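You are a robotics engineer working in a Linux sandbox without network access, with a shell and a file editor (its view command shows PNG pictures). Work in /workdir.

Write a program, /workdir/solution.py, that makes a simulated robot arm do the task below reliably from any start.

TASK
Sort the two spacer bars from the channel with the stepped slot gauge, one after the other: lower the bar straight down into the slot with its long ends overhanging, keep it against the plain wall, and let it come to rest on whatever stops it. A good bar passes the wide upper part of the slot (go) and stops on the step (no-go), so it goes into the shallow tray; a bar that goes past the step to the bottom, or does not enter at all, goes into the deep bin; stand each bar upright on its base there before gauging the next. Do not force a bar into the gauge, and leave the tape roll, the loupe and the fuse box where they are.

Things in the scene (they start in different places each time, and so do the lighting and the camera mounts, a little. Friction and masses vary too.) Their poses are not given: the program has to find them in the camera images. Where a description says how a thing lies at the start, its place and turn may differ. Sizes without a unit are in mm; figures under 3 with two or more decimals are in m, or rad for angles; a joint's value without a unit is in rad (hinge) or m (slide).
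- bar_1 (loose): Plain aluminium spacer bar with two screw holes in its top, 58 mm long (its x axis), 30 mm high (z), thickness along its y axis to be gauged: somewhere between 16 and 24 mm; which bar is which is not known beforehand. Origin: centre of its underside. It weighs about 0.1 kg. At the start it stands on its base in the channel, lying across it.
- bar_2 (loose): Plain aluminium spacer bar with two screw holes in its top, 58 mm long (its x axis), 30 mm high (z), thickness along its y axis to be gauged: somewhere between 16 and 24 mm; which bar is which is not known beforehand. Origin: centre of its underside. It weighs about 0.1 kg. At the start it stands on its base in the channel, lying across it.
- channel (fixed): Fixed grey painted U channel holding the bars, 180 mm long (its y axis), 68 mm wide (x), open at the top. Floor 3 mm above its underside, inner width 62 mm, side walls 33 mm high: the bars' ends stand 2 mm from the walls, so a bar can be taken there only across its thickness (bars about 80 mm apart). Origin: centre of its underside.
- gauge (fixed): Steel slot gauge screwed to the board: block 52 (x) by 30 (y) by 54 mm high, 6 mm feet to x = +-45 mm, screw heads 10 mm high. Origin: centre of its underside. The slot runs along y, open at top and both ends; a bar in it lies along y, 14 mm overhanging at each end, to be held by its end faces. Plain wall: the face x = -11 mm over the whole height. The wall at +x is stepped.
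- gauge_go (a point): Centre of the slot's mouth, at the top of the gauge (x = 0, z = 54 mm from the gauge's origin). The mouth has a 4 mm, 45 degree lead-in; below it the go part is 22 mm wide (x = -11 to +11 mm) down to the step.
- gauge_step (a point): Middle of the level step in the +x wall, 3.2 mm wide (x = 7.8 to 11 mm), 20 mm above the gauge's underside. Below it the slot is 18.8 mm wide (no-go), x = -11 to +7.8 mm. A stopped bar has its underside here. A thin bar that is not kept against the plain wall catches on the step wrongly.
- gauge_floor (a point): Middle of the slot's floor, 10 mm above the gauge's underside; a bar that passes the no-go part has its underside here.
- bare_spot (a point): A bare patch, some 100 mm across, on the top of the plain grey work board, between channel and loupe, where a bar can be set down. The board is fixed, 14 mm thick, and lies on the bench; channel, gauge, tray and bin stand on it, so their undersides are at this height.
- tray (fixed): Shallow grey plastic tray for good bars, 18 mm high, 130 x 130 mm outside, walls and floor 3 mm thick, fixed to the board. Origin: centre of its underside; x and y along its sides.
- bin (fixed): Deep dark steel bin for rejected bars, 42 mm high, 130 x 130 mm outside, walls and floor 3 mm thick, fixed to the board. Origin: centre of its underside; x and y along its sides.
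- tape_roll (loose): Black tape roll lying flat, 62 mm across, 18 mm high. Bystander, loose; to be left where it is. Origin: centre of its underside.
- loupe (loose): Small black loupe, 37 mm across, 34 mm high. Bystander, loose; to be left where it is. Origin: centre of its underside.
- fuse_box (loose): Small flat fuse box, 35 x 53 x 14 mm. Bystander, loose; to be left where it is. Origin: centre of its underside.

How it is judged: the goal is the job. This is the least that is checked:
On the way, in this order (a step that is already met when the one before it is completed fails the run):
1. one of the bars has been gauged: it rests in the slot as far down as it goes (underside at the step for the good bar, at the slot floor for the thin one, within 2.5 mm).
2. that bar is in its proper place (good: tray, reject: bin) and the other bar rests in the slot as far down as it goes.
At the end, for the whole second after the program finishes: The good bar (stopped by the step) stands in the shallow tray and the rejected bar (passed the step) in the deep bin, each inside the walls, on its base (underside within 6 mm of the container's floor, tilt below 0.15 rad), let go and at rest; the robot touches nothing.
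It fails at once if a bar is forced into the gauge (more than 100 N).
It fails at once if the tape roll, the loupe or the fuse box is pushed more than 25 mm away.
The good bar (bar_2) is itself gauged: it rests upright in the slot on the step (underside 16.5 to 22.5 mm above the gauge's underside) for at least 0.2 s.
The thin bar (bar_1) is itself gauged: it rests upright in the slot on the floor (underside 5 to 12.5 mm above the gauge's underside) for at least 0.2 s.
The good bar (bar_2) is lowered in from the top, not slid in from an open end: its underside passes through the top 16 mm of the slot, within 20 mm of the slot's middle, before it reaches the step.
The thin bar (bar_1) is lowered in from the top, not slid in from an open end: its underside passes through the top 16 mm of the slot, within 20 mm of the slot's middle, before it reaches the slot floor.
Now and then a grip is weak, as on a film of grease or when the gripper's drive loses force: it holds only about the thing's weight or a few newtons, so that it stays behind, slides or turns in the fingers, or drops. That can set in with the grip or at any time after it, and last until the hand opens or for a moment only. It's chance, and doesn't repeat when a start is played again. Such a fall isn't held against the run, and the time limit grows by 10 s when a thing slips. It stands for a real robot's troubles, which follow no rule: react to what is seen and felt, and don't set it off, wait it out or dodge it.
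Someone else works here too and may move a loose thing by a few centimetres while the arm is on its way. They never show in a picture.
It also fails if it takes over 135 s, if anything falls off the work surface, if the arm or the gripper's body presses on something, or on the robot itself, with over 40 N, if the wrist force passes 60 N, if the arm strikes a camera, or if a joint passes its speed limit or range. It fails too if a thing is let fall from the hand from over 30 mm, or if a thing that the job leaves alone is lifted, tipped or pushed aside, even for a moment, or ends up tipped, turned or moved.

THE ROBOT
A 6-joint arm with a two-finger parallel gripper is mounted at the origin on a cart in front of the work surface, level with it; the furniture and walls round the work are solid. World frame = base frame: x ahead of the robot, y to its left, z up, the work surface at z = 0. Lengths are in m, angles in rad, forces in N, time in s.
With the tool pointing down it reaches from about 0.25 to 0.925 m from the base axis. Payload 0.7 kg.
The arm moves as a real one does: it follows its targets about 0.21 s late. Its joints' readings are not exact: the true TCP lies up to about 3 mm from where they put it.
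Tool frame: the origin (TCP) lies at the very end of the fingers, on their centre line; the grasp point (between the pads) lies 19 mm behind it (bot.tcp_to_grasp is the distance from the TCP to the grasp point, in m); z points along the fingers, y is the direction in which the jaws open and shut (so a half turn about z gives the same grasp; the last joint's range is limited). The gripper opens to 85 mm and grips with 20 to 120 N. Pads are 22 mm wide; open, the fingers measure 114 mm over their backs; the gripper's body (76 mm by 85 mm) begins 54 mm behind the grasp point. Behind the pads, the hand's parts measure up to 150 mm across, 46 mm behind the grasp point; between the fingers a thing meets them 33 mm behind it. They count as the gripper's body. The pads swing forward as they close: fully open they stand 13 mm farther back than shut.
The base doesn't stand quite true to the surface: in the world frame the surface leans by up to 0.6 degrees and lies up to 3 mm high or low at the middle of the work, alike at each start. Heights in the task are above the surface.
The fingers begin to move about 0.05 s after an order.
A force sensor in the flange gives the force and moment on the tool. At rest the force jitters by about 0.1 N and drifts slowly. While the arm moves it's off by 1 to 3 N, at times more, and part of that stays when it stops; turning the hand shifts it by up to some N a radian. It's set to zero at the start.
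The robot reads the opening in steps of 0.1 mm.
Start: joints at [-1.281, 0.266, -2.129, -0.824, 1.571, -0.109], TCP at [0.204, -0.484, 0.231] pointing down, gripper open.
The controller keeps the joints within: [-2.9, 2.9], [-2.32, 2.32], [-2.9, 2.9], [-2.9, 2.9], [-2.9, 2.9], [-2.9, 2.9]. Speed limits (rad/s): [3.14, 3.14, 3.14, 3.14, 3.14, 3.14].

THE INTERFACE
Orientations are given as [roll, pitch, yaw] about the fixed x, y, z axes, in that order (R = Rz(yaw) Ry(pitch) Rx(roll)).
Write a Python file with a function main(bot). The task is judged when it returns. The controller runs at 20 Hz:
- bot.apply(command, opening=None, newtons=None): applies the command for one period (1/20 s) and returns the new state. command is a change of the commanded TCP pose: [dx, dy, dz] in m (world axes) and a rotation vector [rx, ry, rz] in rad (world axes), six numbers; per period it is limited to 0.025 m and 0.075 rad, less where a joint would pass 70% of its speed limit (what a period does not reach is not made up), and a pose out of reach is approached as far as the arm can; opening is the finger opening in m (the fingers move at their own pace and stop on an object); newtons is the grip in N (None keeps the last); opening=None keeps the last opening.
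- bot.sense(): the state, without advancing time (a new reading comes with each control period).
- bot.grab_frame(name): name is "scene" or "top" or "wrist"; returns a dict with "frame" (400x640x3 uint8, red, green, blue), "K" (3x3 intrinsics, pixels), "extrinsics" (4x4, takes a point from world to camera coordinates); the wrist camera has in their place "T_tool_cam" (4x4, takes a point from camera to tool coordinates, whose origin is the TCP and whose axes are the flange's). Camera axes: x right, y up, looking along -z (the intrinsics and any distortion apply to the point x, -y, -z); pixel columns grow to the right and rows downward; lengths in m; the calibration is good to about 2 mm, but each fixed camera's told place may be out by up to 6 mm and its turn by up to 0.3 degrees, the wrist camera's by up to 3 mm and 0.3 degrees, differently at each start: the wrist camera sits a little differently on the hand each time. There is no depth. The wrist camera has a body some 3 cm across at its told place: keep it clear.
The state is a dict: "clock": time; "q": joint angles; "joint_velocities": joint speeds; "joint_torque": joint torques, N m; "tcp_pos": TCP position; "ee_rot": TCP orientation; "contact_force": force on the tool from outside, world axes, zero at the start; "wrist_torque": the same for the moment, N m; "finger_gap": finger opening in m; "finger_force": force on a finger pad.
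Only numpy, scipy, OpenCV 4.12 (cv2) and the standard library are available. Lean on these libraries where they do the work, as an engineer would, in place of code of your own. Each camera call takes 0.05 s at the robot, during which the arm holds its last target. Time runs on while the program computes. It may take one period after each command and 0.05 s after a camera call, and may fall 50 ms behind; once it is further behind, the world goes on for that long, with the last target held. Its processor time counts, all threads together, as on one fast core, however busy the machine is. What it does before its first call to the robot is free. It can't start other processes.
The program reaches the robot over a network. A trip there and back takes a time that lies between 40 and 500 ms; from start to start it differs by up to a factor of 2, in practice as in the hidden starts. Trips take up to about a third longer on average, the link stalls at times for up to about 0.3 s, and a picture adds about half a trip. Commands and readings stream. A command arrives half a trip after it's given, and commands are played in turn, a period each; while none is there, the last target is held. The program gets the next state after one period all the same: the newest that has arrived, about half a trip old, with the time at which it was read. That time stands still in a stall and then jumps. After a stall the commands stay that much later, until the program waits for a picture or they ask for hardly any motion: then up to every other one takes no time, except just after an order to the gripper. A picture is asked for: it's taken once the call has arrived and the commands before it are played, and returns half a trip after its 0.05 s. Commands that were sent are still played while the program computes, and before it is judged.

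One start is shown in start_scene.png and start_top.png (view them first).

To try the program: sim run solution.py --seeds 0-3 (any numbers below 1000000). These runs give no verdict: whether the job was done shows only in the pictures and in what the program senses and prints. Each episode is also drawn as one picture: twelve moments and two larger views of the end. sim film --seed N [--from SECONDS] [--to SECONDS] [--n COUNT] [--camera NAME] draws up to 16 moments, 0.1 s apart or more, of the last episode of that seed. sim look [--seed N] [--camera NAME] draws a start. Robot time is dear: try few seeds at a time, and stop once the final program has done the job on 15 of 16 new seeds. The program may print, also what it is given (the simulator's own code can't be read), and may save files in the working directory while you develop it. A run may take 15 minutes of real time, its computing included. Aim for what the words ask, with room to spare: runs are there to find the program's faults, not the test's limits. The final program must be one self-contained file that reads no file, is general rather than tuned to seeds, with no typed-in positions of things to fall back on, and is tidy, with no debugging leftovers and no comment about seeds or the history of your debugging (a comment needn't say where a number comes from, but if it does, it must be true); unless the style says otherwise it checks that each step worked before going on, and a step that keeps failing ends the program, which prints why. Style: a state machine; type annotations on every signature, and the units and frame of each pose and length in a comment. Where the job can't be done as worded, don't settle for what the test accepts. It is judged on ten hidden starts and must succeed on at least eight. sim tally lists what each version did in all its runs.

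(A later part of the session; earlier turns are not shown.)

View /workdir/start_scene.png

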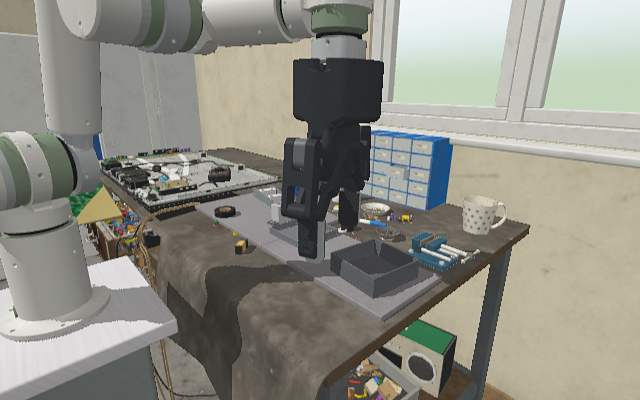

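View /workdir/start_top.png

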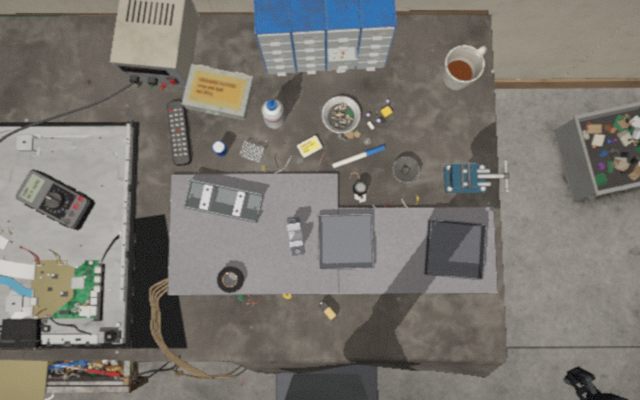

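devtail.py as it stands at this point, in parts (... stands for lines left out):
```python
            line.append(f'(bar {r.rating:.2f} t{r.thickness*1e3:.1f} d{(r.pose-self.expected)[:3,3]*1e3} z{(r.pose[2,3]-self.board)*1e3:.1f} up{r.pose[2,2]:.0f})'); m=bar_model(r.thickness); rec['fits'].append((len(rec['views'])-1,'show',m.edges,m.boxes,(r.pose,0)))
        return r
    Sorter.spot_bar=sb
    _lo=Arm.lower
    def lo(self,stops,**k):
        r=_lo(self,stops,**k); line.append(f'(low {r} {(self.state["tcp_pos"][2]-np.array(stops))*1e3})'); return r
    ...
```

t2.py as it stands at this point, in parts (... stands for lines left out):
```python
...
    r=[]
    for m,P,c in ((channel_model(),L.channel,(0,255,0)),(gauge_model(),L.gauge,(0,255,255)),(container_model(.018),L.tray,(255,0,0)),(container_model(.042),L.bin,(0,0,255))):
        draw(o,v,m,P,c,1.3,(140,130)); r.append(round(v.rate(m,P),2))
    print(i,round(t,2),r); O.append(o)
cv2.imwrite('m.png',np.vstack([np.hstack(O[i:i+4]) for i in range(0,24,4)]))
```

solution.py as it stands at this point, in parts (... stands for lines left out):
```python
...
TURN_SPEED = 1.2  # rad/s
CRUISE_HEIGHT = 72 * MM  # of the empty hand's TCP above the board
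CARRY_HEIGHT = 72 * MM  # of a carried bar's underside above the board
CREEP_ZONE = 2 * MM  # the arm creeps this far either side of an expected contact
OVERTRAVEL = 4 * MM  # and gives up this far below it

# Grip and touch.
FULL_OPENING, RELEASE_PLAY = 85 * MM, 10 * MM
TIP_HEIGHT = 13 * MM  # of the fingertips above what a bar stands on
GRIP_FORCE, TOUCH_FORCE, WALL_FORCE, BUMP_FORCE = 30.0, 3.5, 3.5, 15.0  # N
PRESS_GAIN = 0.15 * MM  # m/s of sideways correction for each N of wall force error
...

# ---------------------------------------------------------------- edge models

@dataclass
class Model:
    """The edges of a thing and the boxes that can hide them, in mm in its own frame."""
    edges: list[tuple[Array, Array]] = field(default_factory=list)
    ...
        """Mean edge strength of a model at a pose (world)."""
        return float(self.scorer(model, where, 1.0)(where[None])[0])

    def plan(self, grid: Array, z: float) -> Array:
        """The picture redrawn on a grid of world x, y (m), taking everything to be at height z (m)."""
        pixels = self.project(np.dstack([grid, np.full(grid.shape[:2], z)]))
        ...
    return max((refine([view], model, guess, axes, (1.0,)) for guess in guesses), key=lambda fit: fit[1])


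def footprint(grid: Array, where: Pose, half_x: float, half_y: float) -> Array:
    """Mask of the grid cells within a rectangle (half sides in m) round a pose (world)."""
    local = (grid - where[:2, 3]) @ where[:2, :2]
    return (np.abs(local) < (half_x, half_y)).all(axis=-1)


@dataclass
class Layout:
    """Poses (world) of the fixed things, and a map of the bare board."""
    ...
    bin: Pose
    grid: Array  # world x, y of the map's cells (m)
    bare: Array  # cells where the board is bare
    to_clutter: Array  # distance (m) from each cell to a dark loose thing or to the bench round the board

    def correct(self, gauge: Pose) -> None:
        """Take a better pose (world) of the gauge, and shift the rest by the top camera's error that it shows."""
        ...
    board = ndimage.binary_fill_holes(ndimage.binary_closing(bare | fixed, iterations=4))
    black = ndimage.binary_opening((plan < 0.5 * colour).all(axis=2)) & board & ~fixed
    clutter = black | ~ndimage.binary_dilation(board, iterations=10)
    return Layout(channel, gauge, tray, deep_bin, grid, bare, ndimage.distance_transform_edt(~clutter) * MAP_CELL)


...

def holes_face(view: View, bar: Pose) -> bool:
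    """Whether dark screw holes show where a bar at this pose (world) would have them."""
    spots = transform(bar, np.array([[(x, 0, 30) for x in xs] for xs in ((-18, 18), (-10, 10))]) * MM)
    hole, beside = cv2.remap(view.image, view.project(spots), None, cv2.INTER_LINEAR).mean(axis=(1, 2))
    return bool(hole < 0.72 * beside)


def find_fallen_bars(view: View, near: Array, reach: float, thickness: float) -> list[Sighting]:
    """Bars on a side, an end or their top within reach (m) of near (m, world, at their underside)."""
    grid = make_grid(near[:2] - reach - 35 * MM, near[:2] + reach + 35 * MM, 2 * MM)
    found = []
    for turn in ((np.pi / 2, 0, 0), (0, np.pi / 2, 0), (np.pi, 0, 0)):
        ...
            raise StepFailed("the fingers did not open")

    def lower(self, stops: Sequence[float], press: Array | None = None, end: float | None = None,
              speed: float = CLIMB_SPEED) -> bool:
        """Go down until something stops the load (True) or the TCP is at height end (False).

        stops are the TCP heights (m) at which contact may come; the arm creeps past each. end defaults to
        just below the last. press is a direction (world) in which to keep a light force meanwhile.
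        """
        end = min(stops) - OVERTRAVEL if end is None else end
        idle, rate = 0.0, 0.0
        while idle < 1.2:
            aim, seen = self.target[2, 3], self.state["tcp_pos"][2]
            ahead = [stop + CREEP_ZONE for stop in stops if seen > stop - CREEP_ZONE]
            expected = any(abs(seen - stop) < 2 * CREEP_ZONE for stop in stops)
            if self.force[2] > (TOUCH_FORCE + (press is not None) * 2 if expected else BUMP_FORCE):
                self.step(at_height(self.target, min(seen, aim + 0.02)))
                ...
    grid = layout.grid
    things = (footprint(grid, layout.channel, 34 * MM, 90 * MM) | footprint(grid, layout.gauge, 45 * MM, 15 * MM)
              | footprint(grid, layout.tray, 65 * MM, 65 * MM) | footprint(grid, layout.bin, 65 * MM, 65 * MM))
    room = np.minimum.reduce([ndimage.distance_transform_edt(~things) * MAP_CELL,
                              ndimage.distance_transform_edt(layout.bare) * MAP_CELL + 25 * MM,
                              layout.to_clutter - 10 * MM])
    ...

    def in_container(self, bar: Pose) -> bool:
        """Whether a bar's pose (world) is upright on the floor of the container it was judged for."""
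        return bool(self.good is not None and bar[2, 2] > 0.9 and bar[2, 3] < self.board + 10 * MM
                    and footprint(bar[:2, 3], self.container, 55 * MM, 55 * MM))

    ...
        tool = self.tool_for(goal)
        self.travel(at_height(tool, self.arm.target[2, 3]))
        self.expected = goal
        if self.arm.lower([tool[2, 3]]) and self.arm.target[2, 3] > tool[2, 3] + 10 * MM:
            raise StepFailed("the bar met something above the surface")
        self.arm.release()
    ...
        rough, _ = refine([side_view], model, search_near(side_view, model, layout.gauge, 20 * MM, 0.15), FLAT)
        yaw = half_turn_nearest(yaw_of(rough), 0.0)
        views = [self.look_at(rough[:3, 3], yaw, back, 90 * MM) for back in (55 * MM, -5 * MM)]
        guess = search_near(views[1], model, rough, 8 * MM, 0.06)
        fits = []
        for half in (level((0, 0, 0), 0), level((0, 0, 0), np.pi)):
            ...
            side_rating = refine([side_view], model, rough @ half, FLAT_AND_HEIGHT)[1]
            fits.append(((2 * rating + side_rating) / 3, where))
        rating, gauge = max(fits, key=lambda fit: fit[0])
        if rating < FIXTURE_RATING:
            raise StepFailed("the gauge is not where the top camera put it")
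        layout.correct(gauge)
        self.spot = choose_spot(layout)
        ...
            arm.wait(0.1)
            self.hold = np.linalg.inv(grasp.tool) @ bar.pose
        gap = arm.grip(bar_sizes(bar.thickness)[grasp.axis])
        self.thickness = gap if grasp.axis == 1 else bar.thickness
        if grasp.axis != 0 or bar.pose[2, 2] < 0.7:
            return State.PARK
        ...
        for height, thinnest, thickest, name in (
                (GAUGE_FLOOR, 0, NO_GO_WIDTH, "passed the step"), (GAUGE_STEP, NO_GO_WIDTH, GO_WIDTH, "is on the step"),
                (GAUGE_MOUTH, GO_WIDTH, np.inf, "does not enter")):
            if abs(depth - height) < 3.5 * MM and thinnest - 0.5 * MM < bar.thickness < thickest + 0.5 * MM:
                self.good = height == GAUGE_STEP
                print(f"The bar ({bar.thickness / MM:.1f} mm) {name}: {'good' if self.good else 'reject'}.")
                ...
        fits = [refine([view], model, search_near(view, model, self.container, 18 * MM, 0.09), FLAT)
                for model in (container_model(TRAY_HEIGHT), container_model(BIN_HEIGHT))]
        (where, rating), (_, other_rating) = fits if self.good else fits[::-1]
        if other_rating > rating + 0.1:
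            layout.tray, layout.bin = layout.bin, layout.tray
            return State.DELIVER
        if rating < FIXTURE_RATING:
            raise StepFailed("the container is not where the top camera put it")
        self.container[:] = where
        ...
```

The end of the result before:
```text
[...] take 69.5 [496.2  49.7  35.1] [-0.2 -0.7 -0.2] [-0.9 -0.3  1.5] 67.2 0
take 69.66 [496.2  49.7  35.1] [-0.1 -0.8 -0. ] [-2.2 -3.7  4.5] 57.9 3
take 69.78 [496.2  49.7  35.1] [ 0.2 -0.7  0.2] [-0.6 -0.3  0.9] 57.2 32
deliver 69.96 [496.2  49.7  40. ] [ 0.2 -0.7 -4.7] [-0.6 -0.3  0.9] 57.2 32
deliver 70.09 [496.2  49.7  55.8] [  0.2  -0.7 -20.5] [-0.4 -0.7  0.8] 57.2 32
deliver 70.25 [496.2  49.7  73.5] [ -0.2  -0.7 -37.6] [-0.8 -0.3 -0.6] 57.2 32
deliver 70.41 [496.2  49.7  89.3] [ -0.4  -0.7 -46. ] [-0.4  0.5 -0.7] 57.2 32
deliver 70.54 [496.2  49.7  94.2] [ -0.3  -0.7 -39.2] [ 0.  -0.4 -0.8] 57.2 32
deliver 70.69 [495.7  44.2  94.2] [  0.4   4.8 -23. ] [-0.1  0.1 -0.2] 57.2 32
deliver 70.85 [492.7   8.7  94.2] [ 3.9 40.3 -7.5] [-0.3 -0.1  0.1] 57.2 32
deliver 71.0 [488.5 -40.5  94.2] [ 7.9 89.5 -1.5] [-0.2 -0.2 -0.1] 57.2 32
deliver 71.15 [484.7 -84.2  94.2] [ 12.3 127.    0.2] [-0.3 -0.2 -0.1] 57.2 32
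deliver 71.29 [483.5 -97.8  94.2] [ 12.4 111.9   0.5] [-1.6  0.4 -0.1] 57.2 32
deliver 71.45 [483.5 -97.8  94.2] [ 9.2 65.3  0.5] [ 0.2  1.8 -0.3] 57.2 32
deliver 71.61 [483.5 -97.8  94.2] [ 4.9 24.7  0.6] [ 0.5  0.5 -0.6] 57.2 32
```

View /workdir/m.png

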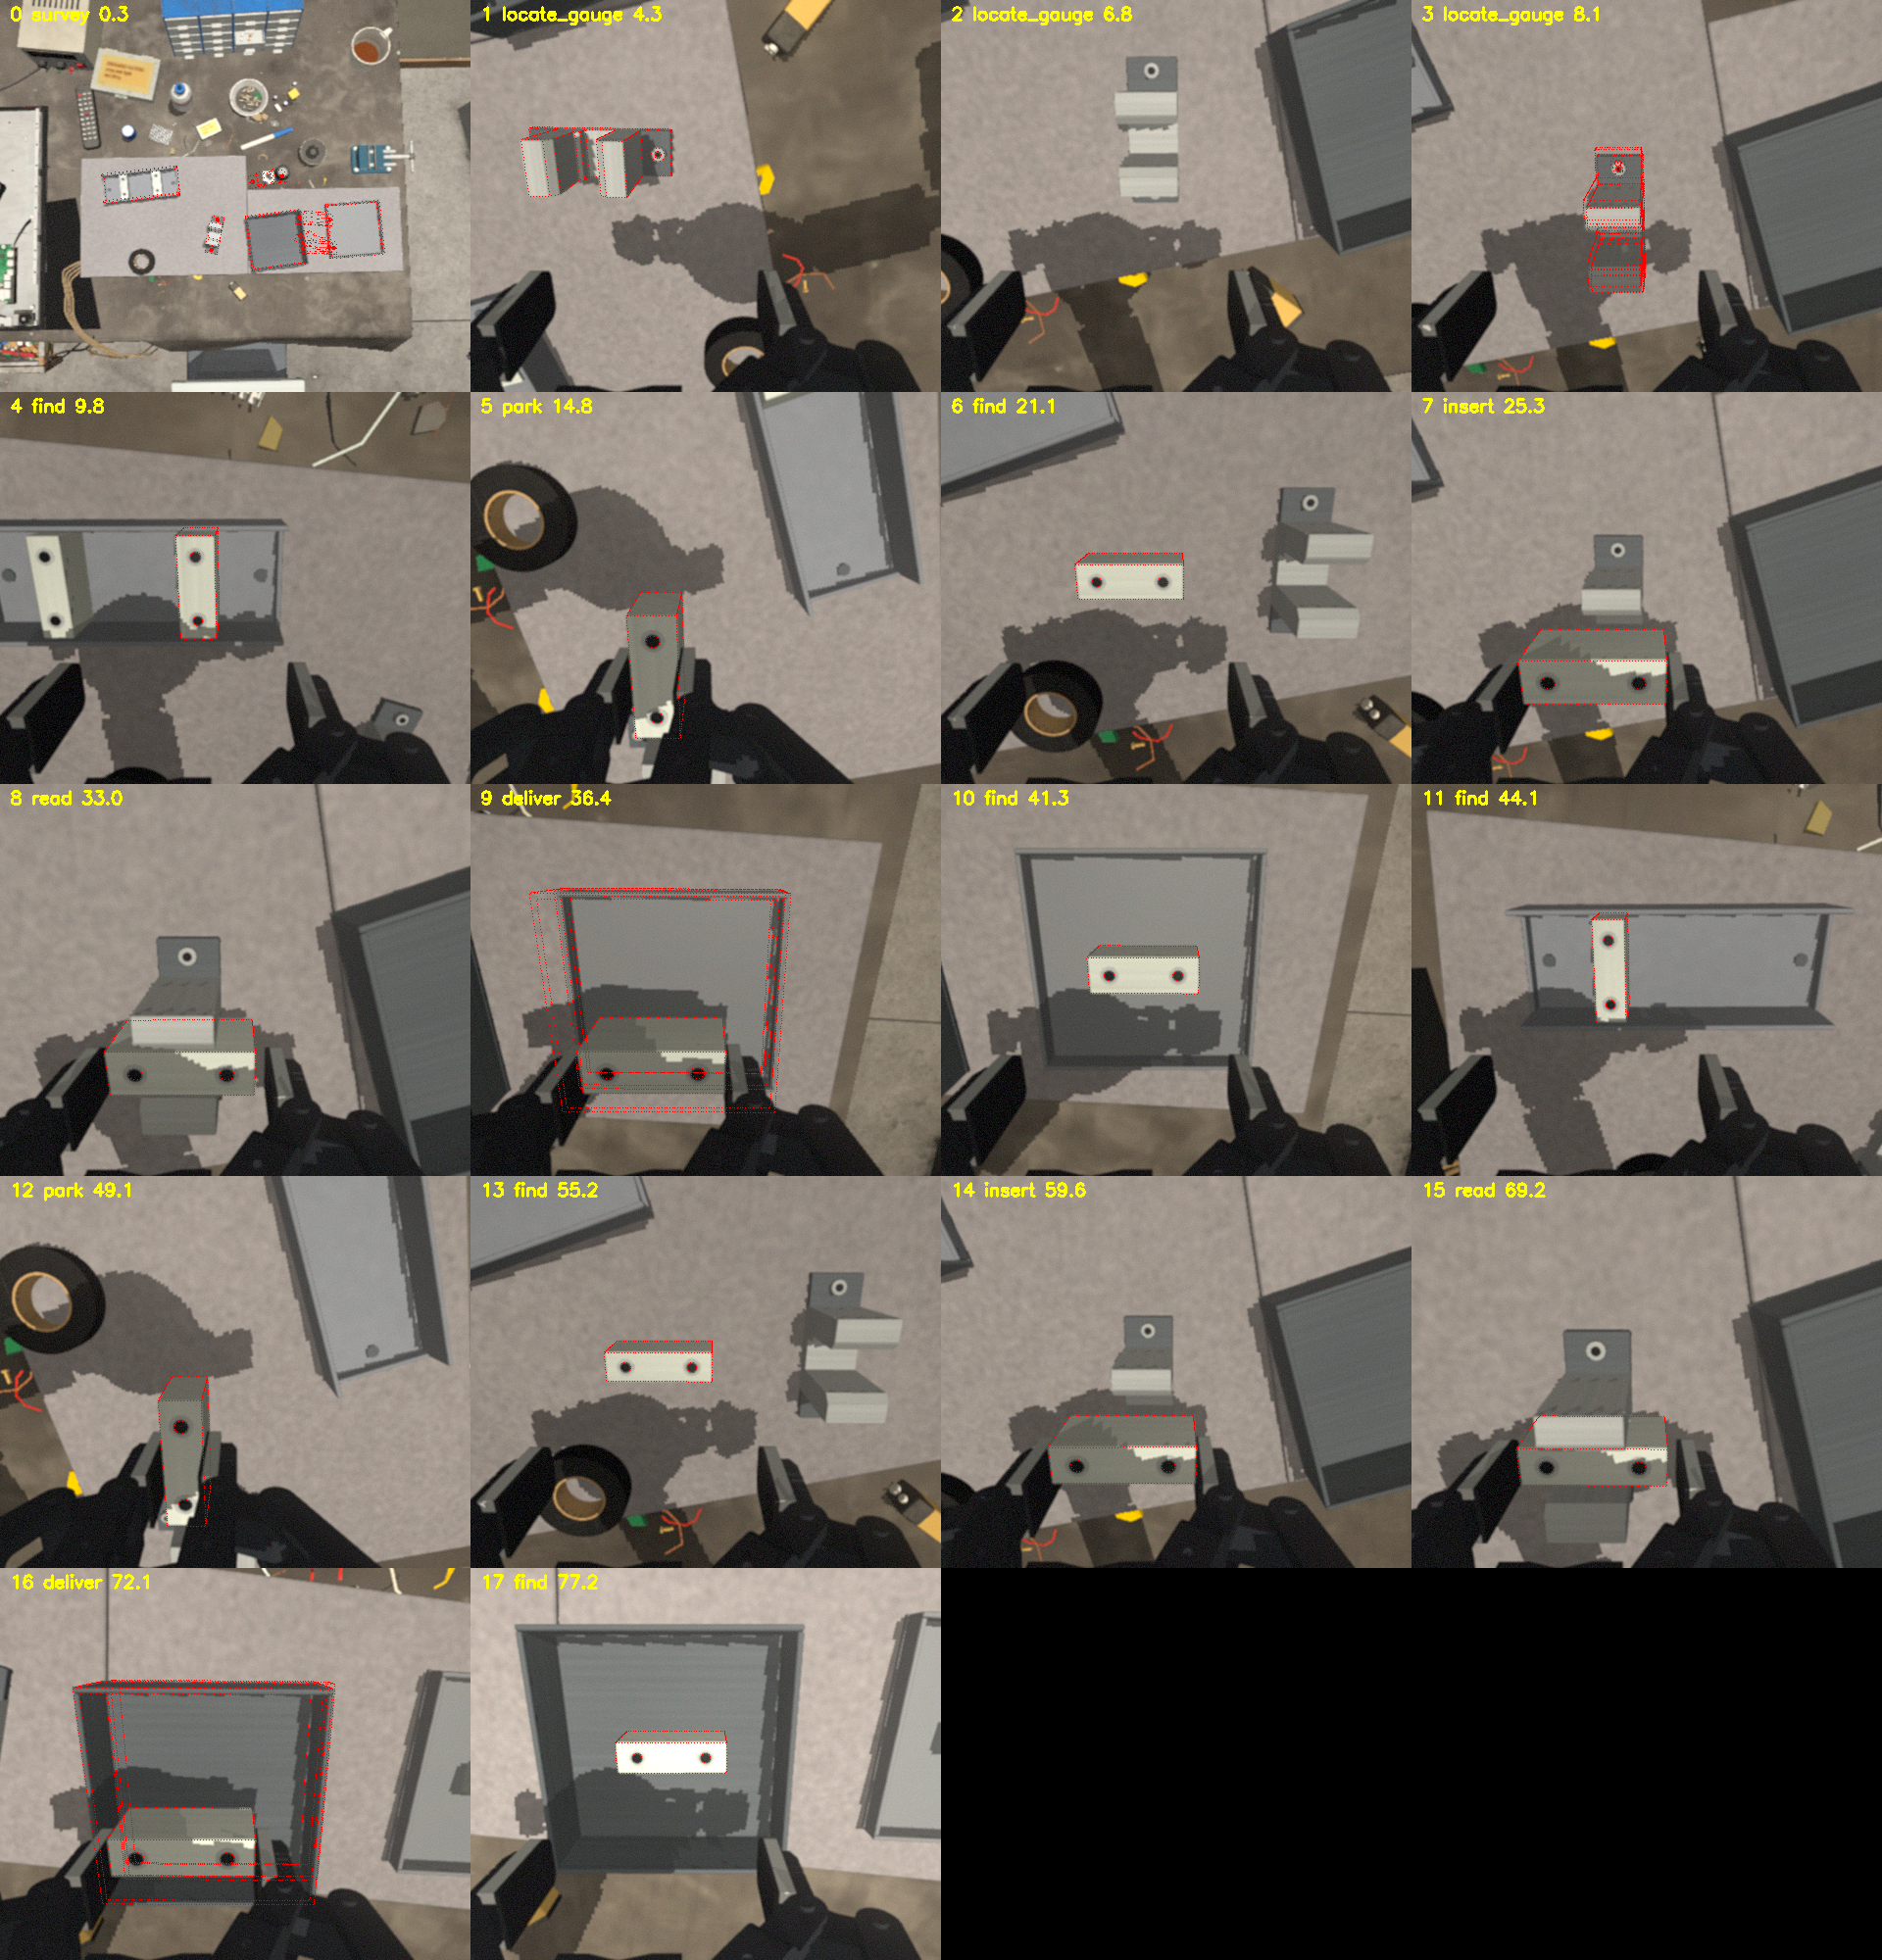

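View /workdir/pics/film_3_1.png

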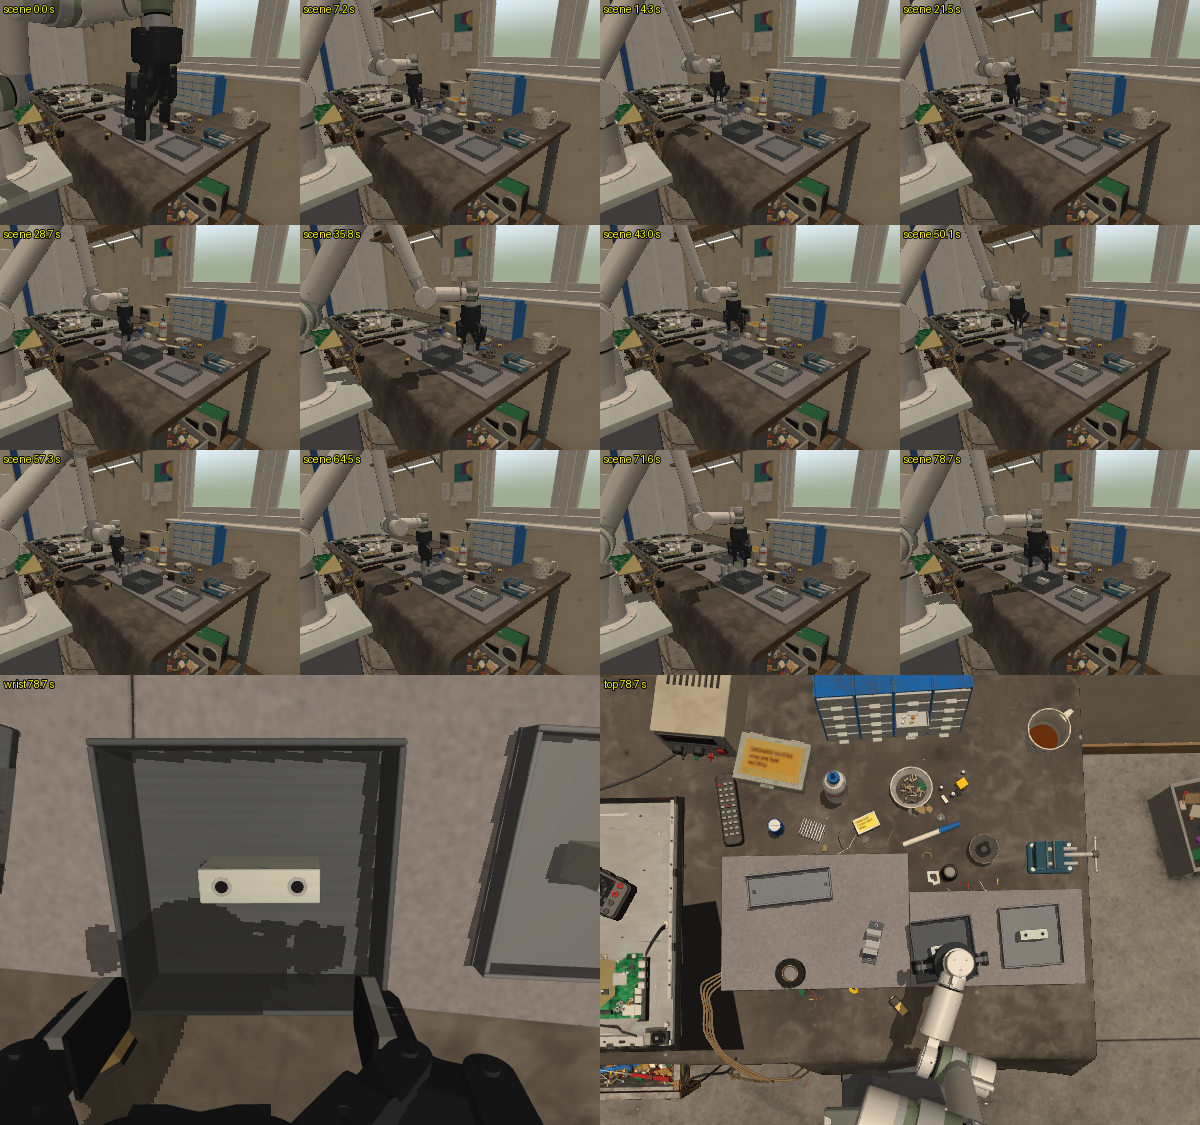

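```bash
cd /workdir; cat > ed.py <<'E'
def edit(*pairs,f='solution.py'):
    s=open(f).read()
    for a,b in pairs:
        if isinstance(a,tuple):
            i=s.index(a[0]); j=s.index(a[1],i); s=s[:i]+b+s[j:]
        else:
            assert s.count(a)==1,(s.count(a),a); s=s.replace(a,b)
    open(f,'w').write(s)
E
python3 - <<'E'
from ed import edit
edit(
('''    def plan(self''','''    def brightness(self, where: Pose, points: Array) -> float:
        """Median grey level at points (mm) given in the frame of a pose (world)."""
        pixels = self.project(transform(where, np.array([points]) * MM))
        return float(np.median(cv2.remap(self.image, pixels, None, cv2.INTER_LINEAR).mean(axis=2))) + 1

    def plan(self'''),
(("    spots = transform(bar, np.array([[(x, 0, 30)","\n\ndef find_fallen"),'''    hole, beside = (view.brightness(bar, [(-x, 0, 30), (x, 0, 30)]) for x in (18, 10))
    return hole < 0.72 * beside
'''),
('''def footprint(''','''def step_contrast(view: View, gauge: Pose) -> float:
    """How much lighter the step is than the wall below it, in a view of the +x wall of a gauge pose (world).

    It is above 1 if the step is there, and below 1 if that is the plain wall with the floor in front of it.
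    """
    step, below = (view.brightness(gauge, [(x, y, z) for y in range(-12, 13)]) for x, z in ((9.4, 20), (7.8, 15)))
    return step / below


def footprint('''),
(("        guess = search_near(views[1]","        if rating < FIXTURE_RATING:\n            raise StepFailed(\"the gauge"),'''        guess = level(rough[:3, 3], yaw)
        step_far, rating = refine(views, model, search_near(views[1], model, guess, 8 * MM, 0.06), FLAT_AND_HEIGHT)
        step_near = step_far @ level((0, 0, 0), np.pi)
        from_side, _ = refine([side_view], model, guess, FLAT_AND_HEIGHT)
        gauge = step_far
        if step_contrast(views[1], step_near) > step_contrast(side_view, from_side):
            gauge, rating = refine(views, model, step_near, FLAT_AND_HEIGHT)
'''),
('''    to_clutter: Array  # distance (m) from each cell to a dark loose thing or to the bench round the board
''','''    to_loose: Array  # distance (m) from each cell to a dark loose thing on the board
    to_clutter: Array  # the same, counting the bench a little beyond the board's edge too
'''),
("    return Layout(channel, gauge, tray, deep_bin, grid, bare, ndimage.distance_transform_edt(~clutter) * MAP_CELL)",
"    return Layout(channel, gauge, tray, deep_bin, grid, bare, distance_to(black), distance_to(clutter))"),
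('''@dataclass
class Layout:''','''def distance_to(cells: Array) -> Array:
    """Distance (m) from each cell of the map to the nearest marked one."""
    return ndimage.distance_transform_edt(~cells) * MAP_CELL


@dataclass
class Layout:'''),
(("    room = np.minimum.reduce","    detour"),'''    room = np.minimum.reduce([distance_to(things), distance_to(~layout.bare) + 30 * MM, layout.to_loose - 60 * MM])
'''),
("CREEP_ZONE = 2 * MM  # the arm creeps this far either side of an expected contact\nOVERTRAVEL = 4 * MM  # and gives up this far below it",
"CREEP_ZONE = 2 * MM  # the arm creeps at least this far either side of an expected contact\nOVERTRAVEL = 2 * MM  # and gives up this far below that\nBOARD_LEAN = 0.0105  # rad at most; it widens the zone away from the gauge"),
("              speed: float = CLIMB_SPEED) -> bool:","              speed: float = CLIMB_SPEED, zone: float = CREEP_ZONE) -> bool:"),
("the arm creeps past each. end defaults to\n        just below the last. press is a direction (world) in which to keep a light force meanwhile.",
"the arm creeps within zone (m) of each, and\n        elsewhere goes at speed (m/s). end (m) defaults to just below the last stop. press is a direction\n        (world) in which to keep a light force meanwhile."),
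("end = min(stops) - OVERTRAVEL","end = min(stops) - zone - OVERTRAVEL"),
("[stop + CREEP_ZONE for stop in stops if seen > stop - CREEP_ZONE]","[stop + zone for stop in stops if seen > stop - zone]"),
("< 2 * CREEP_ZONE for","< zone + 3 * MM for"),
("        if self.arm.lower([tool[2, 3]]) and self.arm.target[2, 3] > tool[2, 3] + 10 * MM:",
"        zone = CREEP_ZONE + BOARD_LEAN * apart(goal, self.layout.gauge)\n        if self.arm.lower([tool[2, 3]], zone=zone) and self.arm.target[2, 3] > tool[2, 3] + zone + 8 * MM:"),
("bar[2, 3] < self.board + 10 * MM","bar[2, 3] < self.board + 14 * MM"),
("rating + 0.1:","rating + 0.2:"),
("self.thickness = gap if grasp.axis == 1","self.thickness = gap + PAD_GIVE if grasp.axis == 1"),
("TIP_HEIGHT = 13","PAD_GIVE = 0.7 * MM  # the finger gap reads about this much less than the width of a gripped thing\nTIP_HEIGHT = 13"),
("thinnest - 0.5 * MM < bar.thickness < thickest + 0.5 * MM","thinnest - 0.6 * MM < bar.thickness < thickest + 0.6 * MM"),
)
edit(("    _lo=Arm.lower","""    _sc=step_contrast
    def sc(v,g):
        r=_sc(v,g); line.append(f'(step {r:.2f})'); return r
    G['step_contrast']=sc
    _lo=Arm.lower"""),f='devtail.py')
edit(("    print(i,round","    q=v.project(choose_spot(L)); cv2.circle(o,tuple(((q-(140,130))*1.3).astype(int).tolist()),27,(255,0,255),1)\n    print(i,round"),f='t2.py')
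E
OMP_NUM_THREADS=1 python3 t2.py | awk '{printf "%s ",$4}'; cp m.png m2.png
cat solution.py devtail.py > dev.py; sim run dev.py --seeds 20-23
```

View /workdir/m2.png

```text
0.65, 0.68, 0.68, 0.73, 0.77, 0.65, 0.8, 0.81, 0.57, 0.5, 0.66, 0.91, 0.79, 0.76, 0.85, 0.77, 0.68, 0.76, 0.76, 0.65, 0.47, 0.86, 0.73, 0.67, seed 20: ran (107.32 s, 2.89 s of it while the program computed)
  peaks (forces smoothed over 0.04 s; joint_speed as a share of its limit): {'wrist_N': 21.99, 'joint_speed': 0.38}
  printed:
    TAKE failed: the fingers closed to 67.3 mm instead of 58.0 mm.
    The bar (16.9 mm) passed the step: reject.
    TAKE failed: the fingers closed to 67.2 mm instead of 58.0 mm.
    The bar (20.2 mm) is on the step: good.
    Both bars are gauged and sorted.
    survey@0.0 locate_gauge@1.5 [1.25 [494.   27.5  14. ] 10.3] [0.70 [490.6  25.2  15.8] 11.3] [1.29 [493.5  26.9  16.4] 10.1] (step 0.91) (step 1.33) next_bar@8.9
    find@8.9 (bar 1.62 t17.0 d[-0.1 -4.7  1. ] z4.0 up1) take@10.9 recover@14.5
    find@14.5 (bar 1.57 t17.0 d[-1.6  0.9 -0.1] z4.0 up1) take@18.0 (gap 16.2 F34) park@20.0 (hand 1.02 d[ 0.9 -0.4  3. ] 0.0) (low True [-0.2])
    find@27.2 (bar 1.51 t16.9 d[-0.6 -3.  -0.1] z-0.1 up1) take@30.8 (gap 57.2 F34)
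    insert@32.9 (hand 1.45 d[-0.7 -0.5  1.1] -0.0) (low False [-9.6]) (wall True 1.6) (low True [-9.5  0.5]) read@46.2 (bar 1.04 t16.9 d[ 0.6 -0.2 -0.4] z10.1 up1) take@47.3 (gap 57.2 F34)
    deliver@48.0 (hand 1.48 d[ 0.3 -0.   0. ] -0.0) [0.76 [ 506.9 -285.1   15.8] 2.6] [0.77 [ 509.3 -278.4   15.8] 2.4] (low True [2.1])
    find@55.2 (bar 1.83 t16.9 d[ 0.3 -0.3  4.1] z7.1 up1) next_bar@57.5
    find@57.5 (bar 1.59 t20.0 d[ 0.7  0.8 -1.6] z2.7 up1) take@60.5 recover@64.2
    find@64.2 (bar 1.69 t20.0 d[-1.4 -0.7 -0. ] z2.6 up1) take@67.7 (gap 19.5 F33) park@69.9 (hand 1.08 d[ 0.2 -0.6  3.3] 0.0) (low True [-1.1])
    find@77.5 (bar 1.45 t20.2 d[-1.7 -1.6  0.9] z0.9 up1) take@81.2 (gap 57.2 F34)
    insert@83.3 (hand 1.36 d[ 0.2 -0.7  2.7] -0.0) (low True [-0.1]) (low False [-9.6]) (wall True 0.9) (low True [-0.1  9.9]) read@95.4 (bar 1.14 t20.2 d[ 0.4 -0.4  0. ] z19.9 up1) take@96.4 (gap 57.2 F32)
    deliver@97.1 (hand 1.44 d[ 0.6 -0.3  0.5] 1.9) [0.82 [461.  -94.9  15.8] -0.3] [0.45 [464.2 -98.8  15.8] -0.6] (low True [1.2])
    find@103.3 (bar 1.51 t20.2 d[ 1.5 -1.5  2.3] z5.3 up1) next_bar@105.7 end 105.7417
    data/r004_24.pkl
seed 21: ran (48.2 s, 2.11 s of it while the program computed)
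  peaks (forces smoothed over 0.04 s; joint_speed as a share of its limit): {'wrist_N': 20.76, 'joint_speed': 0.39}
  printed:
    The bar (17.1 mm) passed the step: reject.
    TAKE failed: there is no room to grip the bar.
    TAKE failed: there is no room to grip the bar.
    TAKE failed: there is no room to grip the bar.
    TAKE failed: there is no room to grip the bar.
    TAKE failed: there is no room to grip the bar.
    TAKE failed: there is no room to grip the bar.
    TAKE failed: there is no room to grip the bar.
    Stopped: RECOVER was tried too often; last trouble: there is no room to grip the bar.
    survey@0.0 locate_gauge@1.4 [1.33 [516.4  54.2  14. ] -10.2] [1.21 [515.4  52.8  13.9] -10.1] [1.34 [516.1  54.1  15.1] -10.2] (step 0.57) (step 2.16) next_bar@8.8
    find@8.8 (bar 1.59 t17.0 d[-1.2  6.5  1.8] z4.8 up1) take@10.6 (gap 16.4 F34) park@12.7 (hand 1.13 d[-1.  -0.6  2.7] -0.0) (low True [0.6])
    find@19.8 (bar 1.78 t17.1 d[ 0.4  1.5 -1.2] z-1.2 up1) take@23.3 (gap 57.2 F34)
    insert@25.4 (hand 1.49 d[ 0.2 -0.7 -0.7] -0.0) (low False [-9.4]) (wall True 1.7) (low True [-8.8  1.2]) read@36.6 (bar 1.03 t17.1 d[ 1.4 -0.2  1.2] z12.5 up1) take@37.6 recover@37.6
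    find@37.6 (bar 1.65 t17.1 d[-1.4  0.6 -2.3] z10.1 up1) take@39.8 recover@39.8
    find@39.8 (bar 1.72 t17.1 d[ 0.7 -0.3 -0.5] z9.6 up1) take@41.2 recover@41.2
    find@41.2 (bar 1.76 t17.1 d[-0.4 -0.1 -0.8] z8.8 up1) take@42.6 recover@42.6
    find@42.6 (bar 1.71 t17.1 d[ 0.3 -0.1  1.1] z9.9 up1) take@43.9 recover@43.9
    find@43.9 (bar 1.62 t17.1 d[ 0.7 -0.2  2.4] z12.3 up1) take@45.3 recover@45.3
    find@45.3 (bar 1.69 t17.1 d[-0.7  0.3 -1.8] z10.6 up1) take@46.6 end 46.65
    data/r001_756.pkl
seed 22: ran (96.16 s, 3.25 s of it while the program computed)
  peaks (forces smoothed over 0.04 s; joint_speed as a share of its limit): {'wrist_N': 14.39, 'joint_speed': 0.45}
  printed:
    TAKE failed: the fingers closed to 67.3 mm instead of 58.0 mm.
    The plain wall was not felt.
    The bar (17.1 mm) passed the step: reject.
    READ failed: the bar is not seen in the slot.
    The bar (20.3 mm) is on the step: good.
    Both bars are gauged and sorted.
    survey@0.0 locate_gauge@1.4 [1.14 [497.  102.3  14. ] -3.3] [1.22 [494.7  99.4  13.8] -2.6] [1.14 [497.1 102.3  13.8] -3.3] (step 0.74) (step 1.97) next_bar@8.9
    find@8.9 (bar 1.21 t17.0 d[-0.6 10.4  0.5] z3.5 up1) take@10.3 recover@13.8
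    find@13.8 (bar 1.21 t16.0 d[-0.3 -1.   0.7] z4.2 up1) take@17.2 (gap 16.4 F34) park@19.2 (hand 1.06 d[-0.9 -0.4  2.7] 0.0) (low True [0.3])
    find@25.8 (bar 1.26 t17.1 d[-1.4  3.   1.2] z1.2 up1) take@29.1 (gap 57.2 F35)
    insert@31.1 (hand 1.37 d[-0.7 -0.6  2. ] 0.0) (low False [-9.6]) (wall False 3.9) (low False [-13.4  -3.4]) read@43.9 (bar 1.09 t17.1 d[ 3.9 -0.3  3.2] z9.8 up1) take@44.7 (gap 57.2 F33)
    deliver@45.2 (hand 1.45 d[-0.1  0.2  0.4] -0.0) [0.89 [ 464.2 -100.5   13.8] 2.3] [1.06 [463.2 -94.1  13.8] 2.4] (low True [1.1])
    find@51.8 (bar 1.77 t17.1 d[ 0.4 -1.4  2.3] z5.3 up1) next_bar@53.9
    find@53.9 (bar 1.27 t18.0 d[ 0.8  1.4 -0.8] z3.1 up1) take@56.2 (gap 19.7 F33) park@58.0 (hand 1.09 d[-2.1 -0.5  2.9] -0.0) (low True [-0.5])
    find@64.9 (bar 1.30 t20.4 d[-1.4  1.9  1.4] z1.4 up1) take@68.1 (gap 57.2 F35)
    insert@70.1 (hand 1.32 d[-1.4 -0.3  3.1] -0.0) (low False [-9.6]) (wall True 1.5) (low True [-1.2  8.8]) read@79.8 (bar 0.94 t20.4 d[ 0.9  0.1 30.7] z49.6 up-1) recover@80.8
    find@80.8 (bar 1.16 t20.4 d[0.3 0.3 1.8] z20.6 up1) read@82.8 (bar 1.16 t20.4 d[ 0.   0.4 -3.1] z17.5 up1) take@83.6 (gap 57.4 F32)
    deliver@85.5 (hand 1.24 d[ 0.4 -0.4 -0.3] 2.2) [1.04 [ 485.7 -329.8   13.8] -1.7] [0.71 [ 485.5 -321.9   13.8] -1.5] (low True [2.5])
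    find@92.6 (bar 1.50 t20.4 d[ 1.6 -1.4  3.5] z6.5 up1) next_bar@94.6 end 94.6167
    data/r003_538.pkl
seed 23: ran (80.31 s, 2.83 s of it while the program computed)
  peaks (forces smoothed over 0.04 s; joint_speed as a share of its limit): {'wrist_N': 16.26, 'joint_speed': 0.41}
  printed:
    The bar (16.9 mm) passed the step: reject.
    The bar (20.2 mm) is on the step: good.
    Both bars are gauged and sorted.
    survey@0.0 locate_gauge@1.3 [1.07 [477.  110.5  14. ] 0.4] [0.98 [475.  107.   15.2] 1.4] [1.18 [476.2 109.7  17.7] 0.8] (step 0.63) (step 1.57) next_bar@8.3
    find@8.3 (bar 1.50 t17.0 d[-0.8  5.8  2.4] z5.4 up1) take@10.1 (gap 16.2 F34) park@11.9 (hand 1.07 d[ 0.1 -0.1  2.4] 0.0) (low True [1.3])
    find@18.1 (bar 1.37 t16.9 d[-3.  -0.5  1.5] z1.5 up1) take@21.4 (gap 57.1 F34)
    insert@23.3 (hand 1.42 d[-0.2 -0.5  2.7] -0.0) (low False [-9.4]) (wall True 2.1) (low True [-8.9  1.1]) read@34.8 (bar 1.28 t16.9 d[ 0.9 -0.   1.9] z13.0 up1) take@35.6 (gap 57.1 F33)
    deliver@36.1 (hand 2.13 d[-0.9  0.   2. ] 0.0) [0.82 [ 489.1 -310.4   15.2] 5.5] [0.94 [ 491.6 -321.5   15.2] 5.8] (low True [4.4])
    find@42.7 (bar 2.38 t16.9 d[ 1.  -2.   6.2] z9.2 up1) next_bar@44.8
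    find@44.8 (bar 1.58 t19.0 d[ 1.2 -0.4  0.9] z6.3 up1) take@47.5 (gap 19.5 F34) park@49.3 (hand 1.14 d[-1.1 -0.3  2.6] 0.0) (low True [1.2])
    find@55.7 (bar 1.35 t20.2 d[-3.4  0.3  1.6] z1.6 up1) take@59.0 (gap 57.1 F35)
    insert@60.9 (hand 1.43 d[ 0.5 -0.5  1.9] -0.0) (low False [-9.4]) (wall True 1.6) (low True [ 1.8 11.8]) read@69.8 (bar 1.10 t20.2 d[ 1.3 -0.1  1.2] z23.0 up1) take@70.7 (gap 57.2 F32)
    deliver@71.2 (hand 1.50 d[-0.1  0.   1.9] 2.1) [0.71 [ 520.8 -123.4   15.2] -8.8] [0.48 [ 519.  -139.8   15.2] -6.3] (low True [3.8])
    find@76.8 (bar 1.54 t20.2 d[ 1.1 -2.9  4.8] z7.8 up1) next_bar@78.8 end 78.8333
    data/r002_136.pkl
seed 20 drawn, picture: /workdir/pics/film_7_20.png
seed 21 drawn, picture: /workdir/pics/film_7_21.png
seed 22 drawn, picture: /workdir/pics/film_7_22.png
seed 23 drawn, picture: /workdir/pics/film_7_23.png
4 run
```

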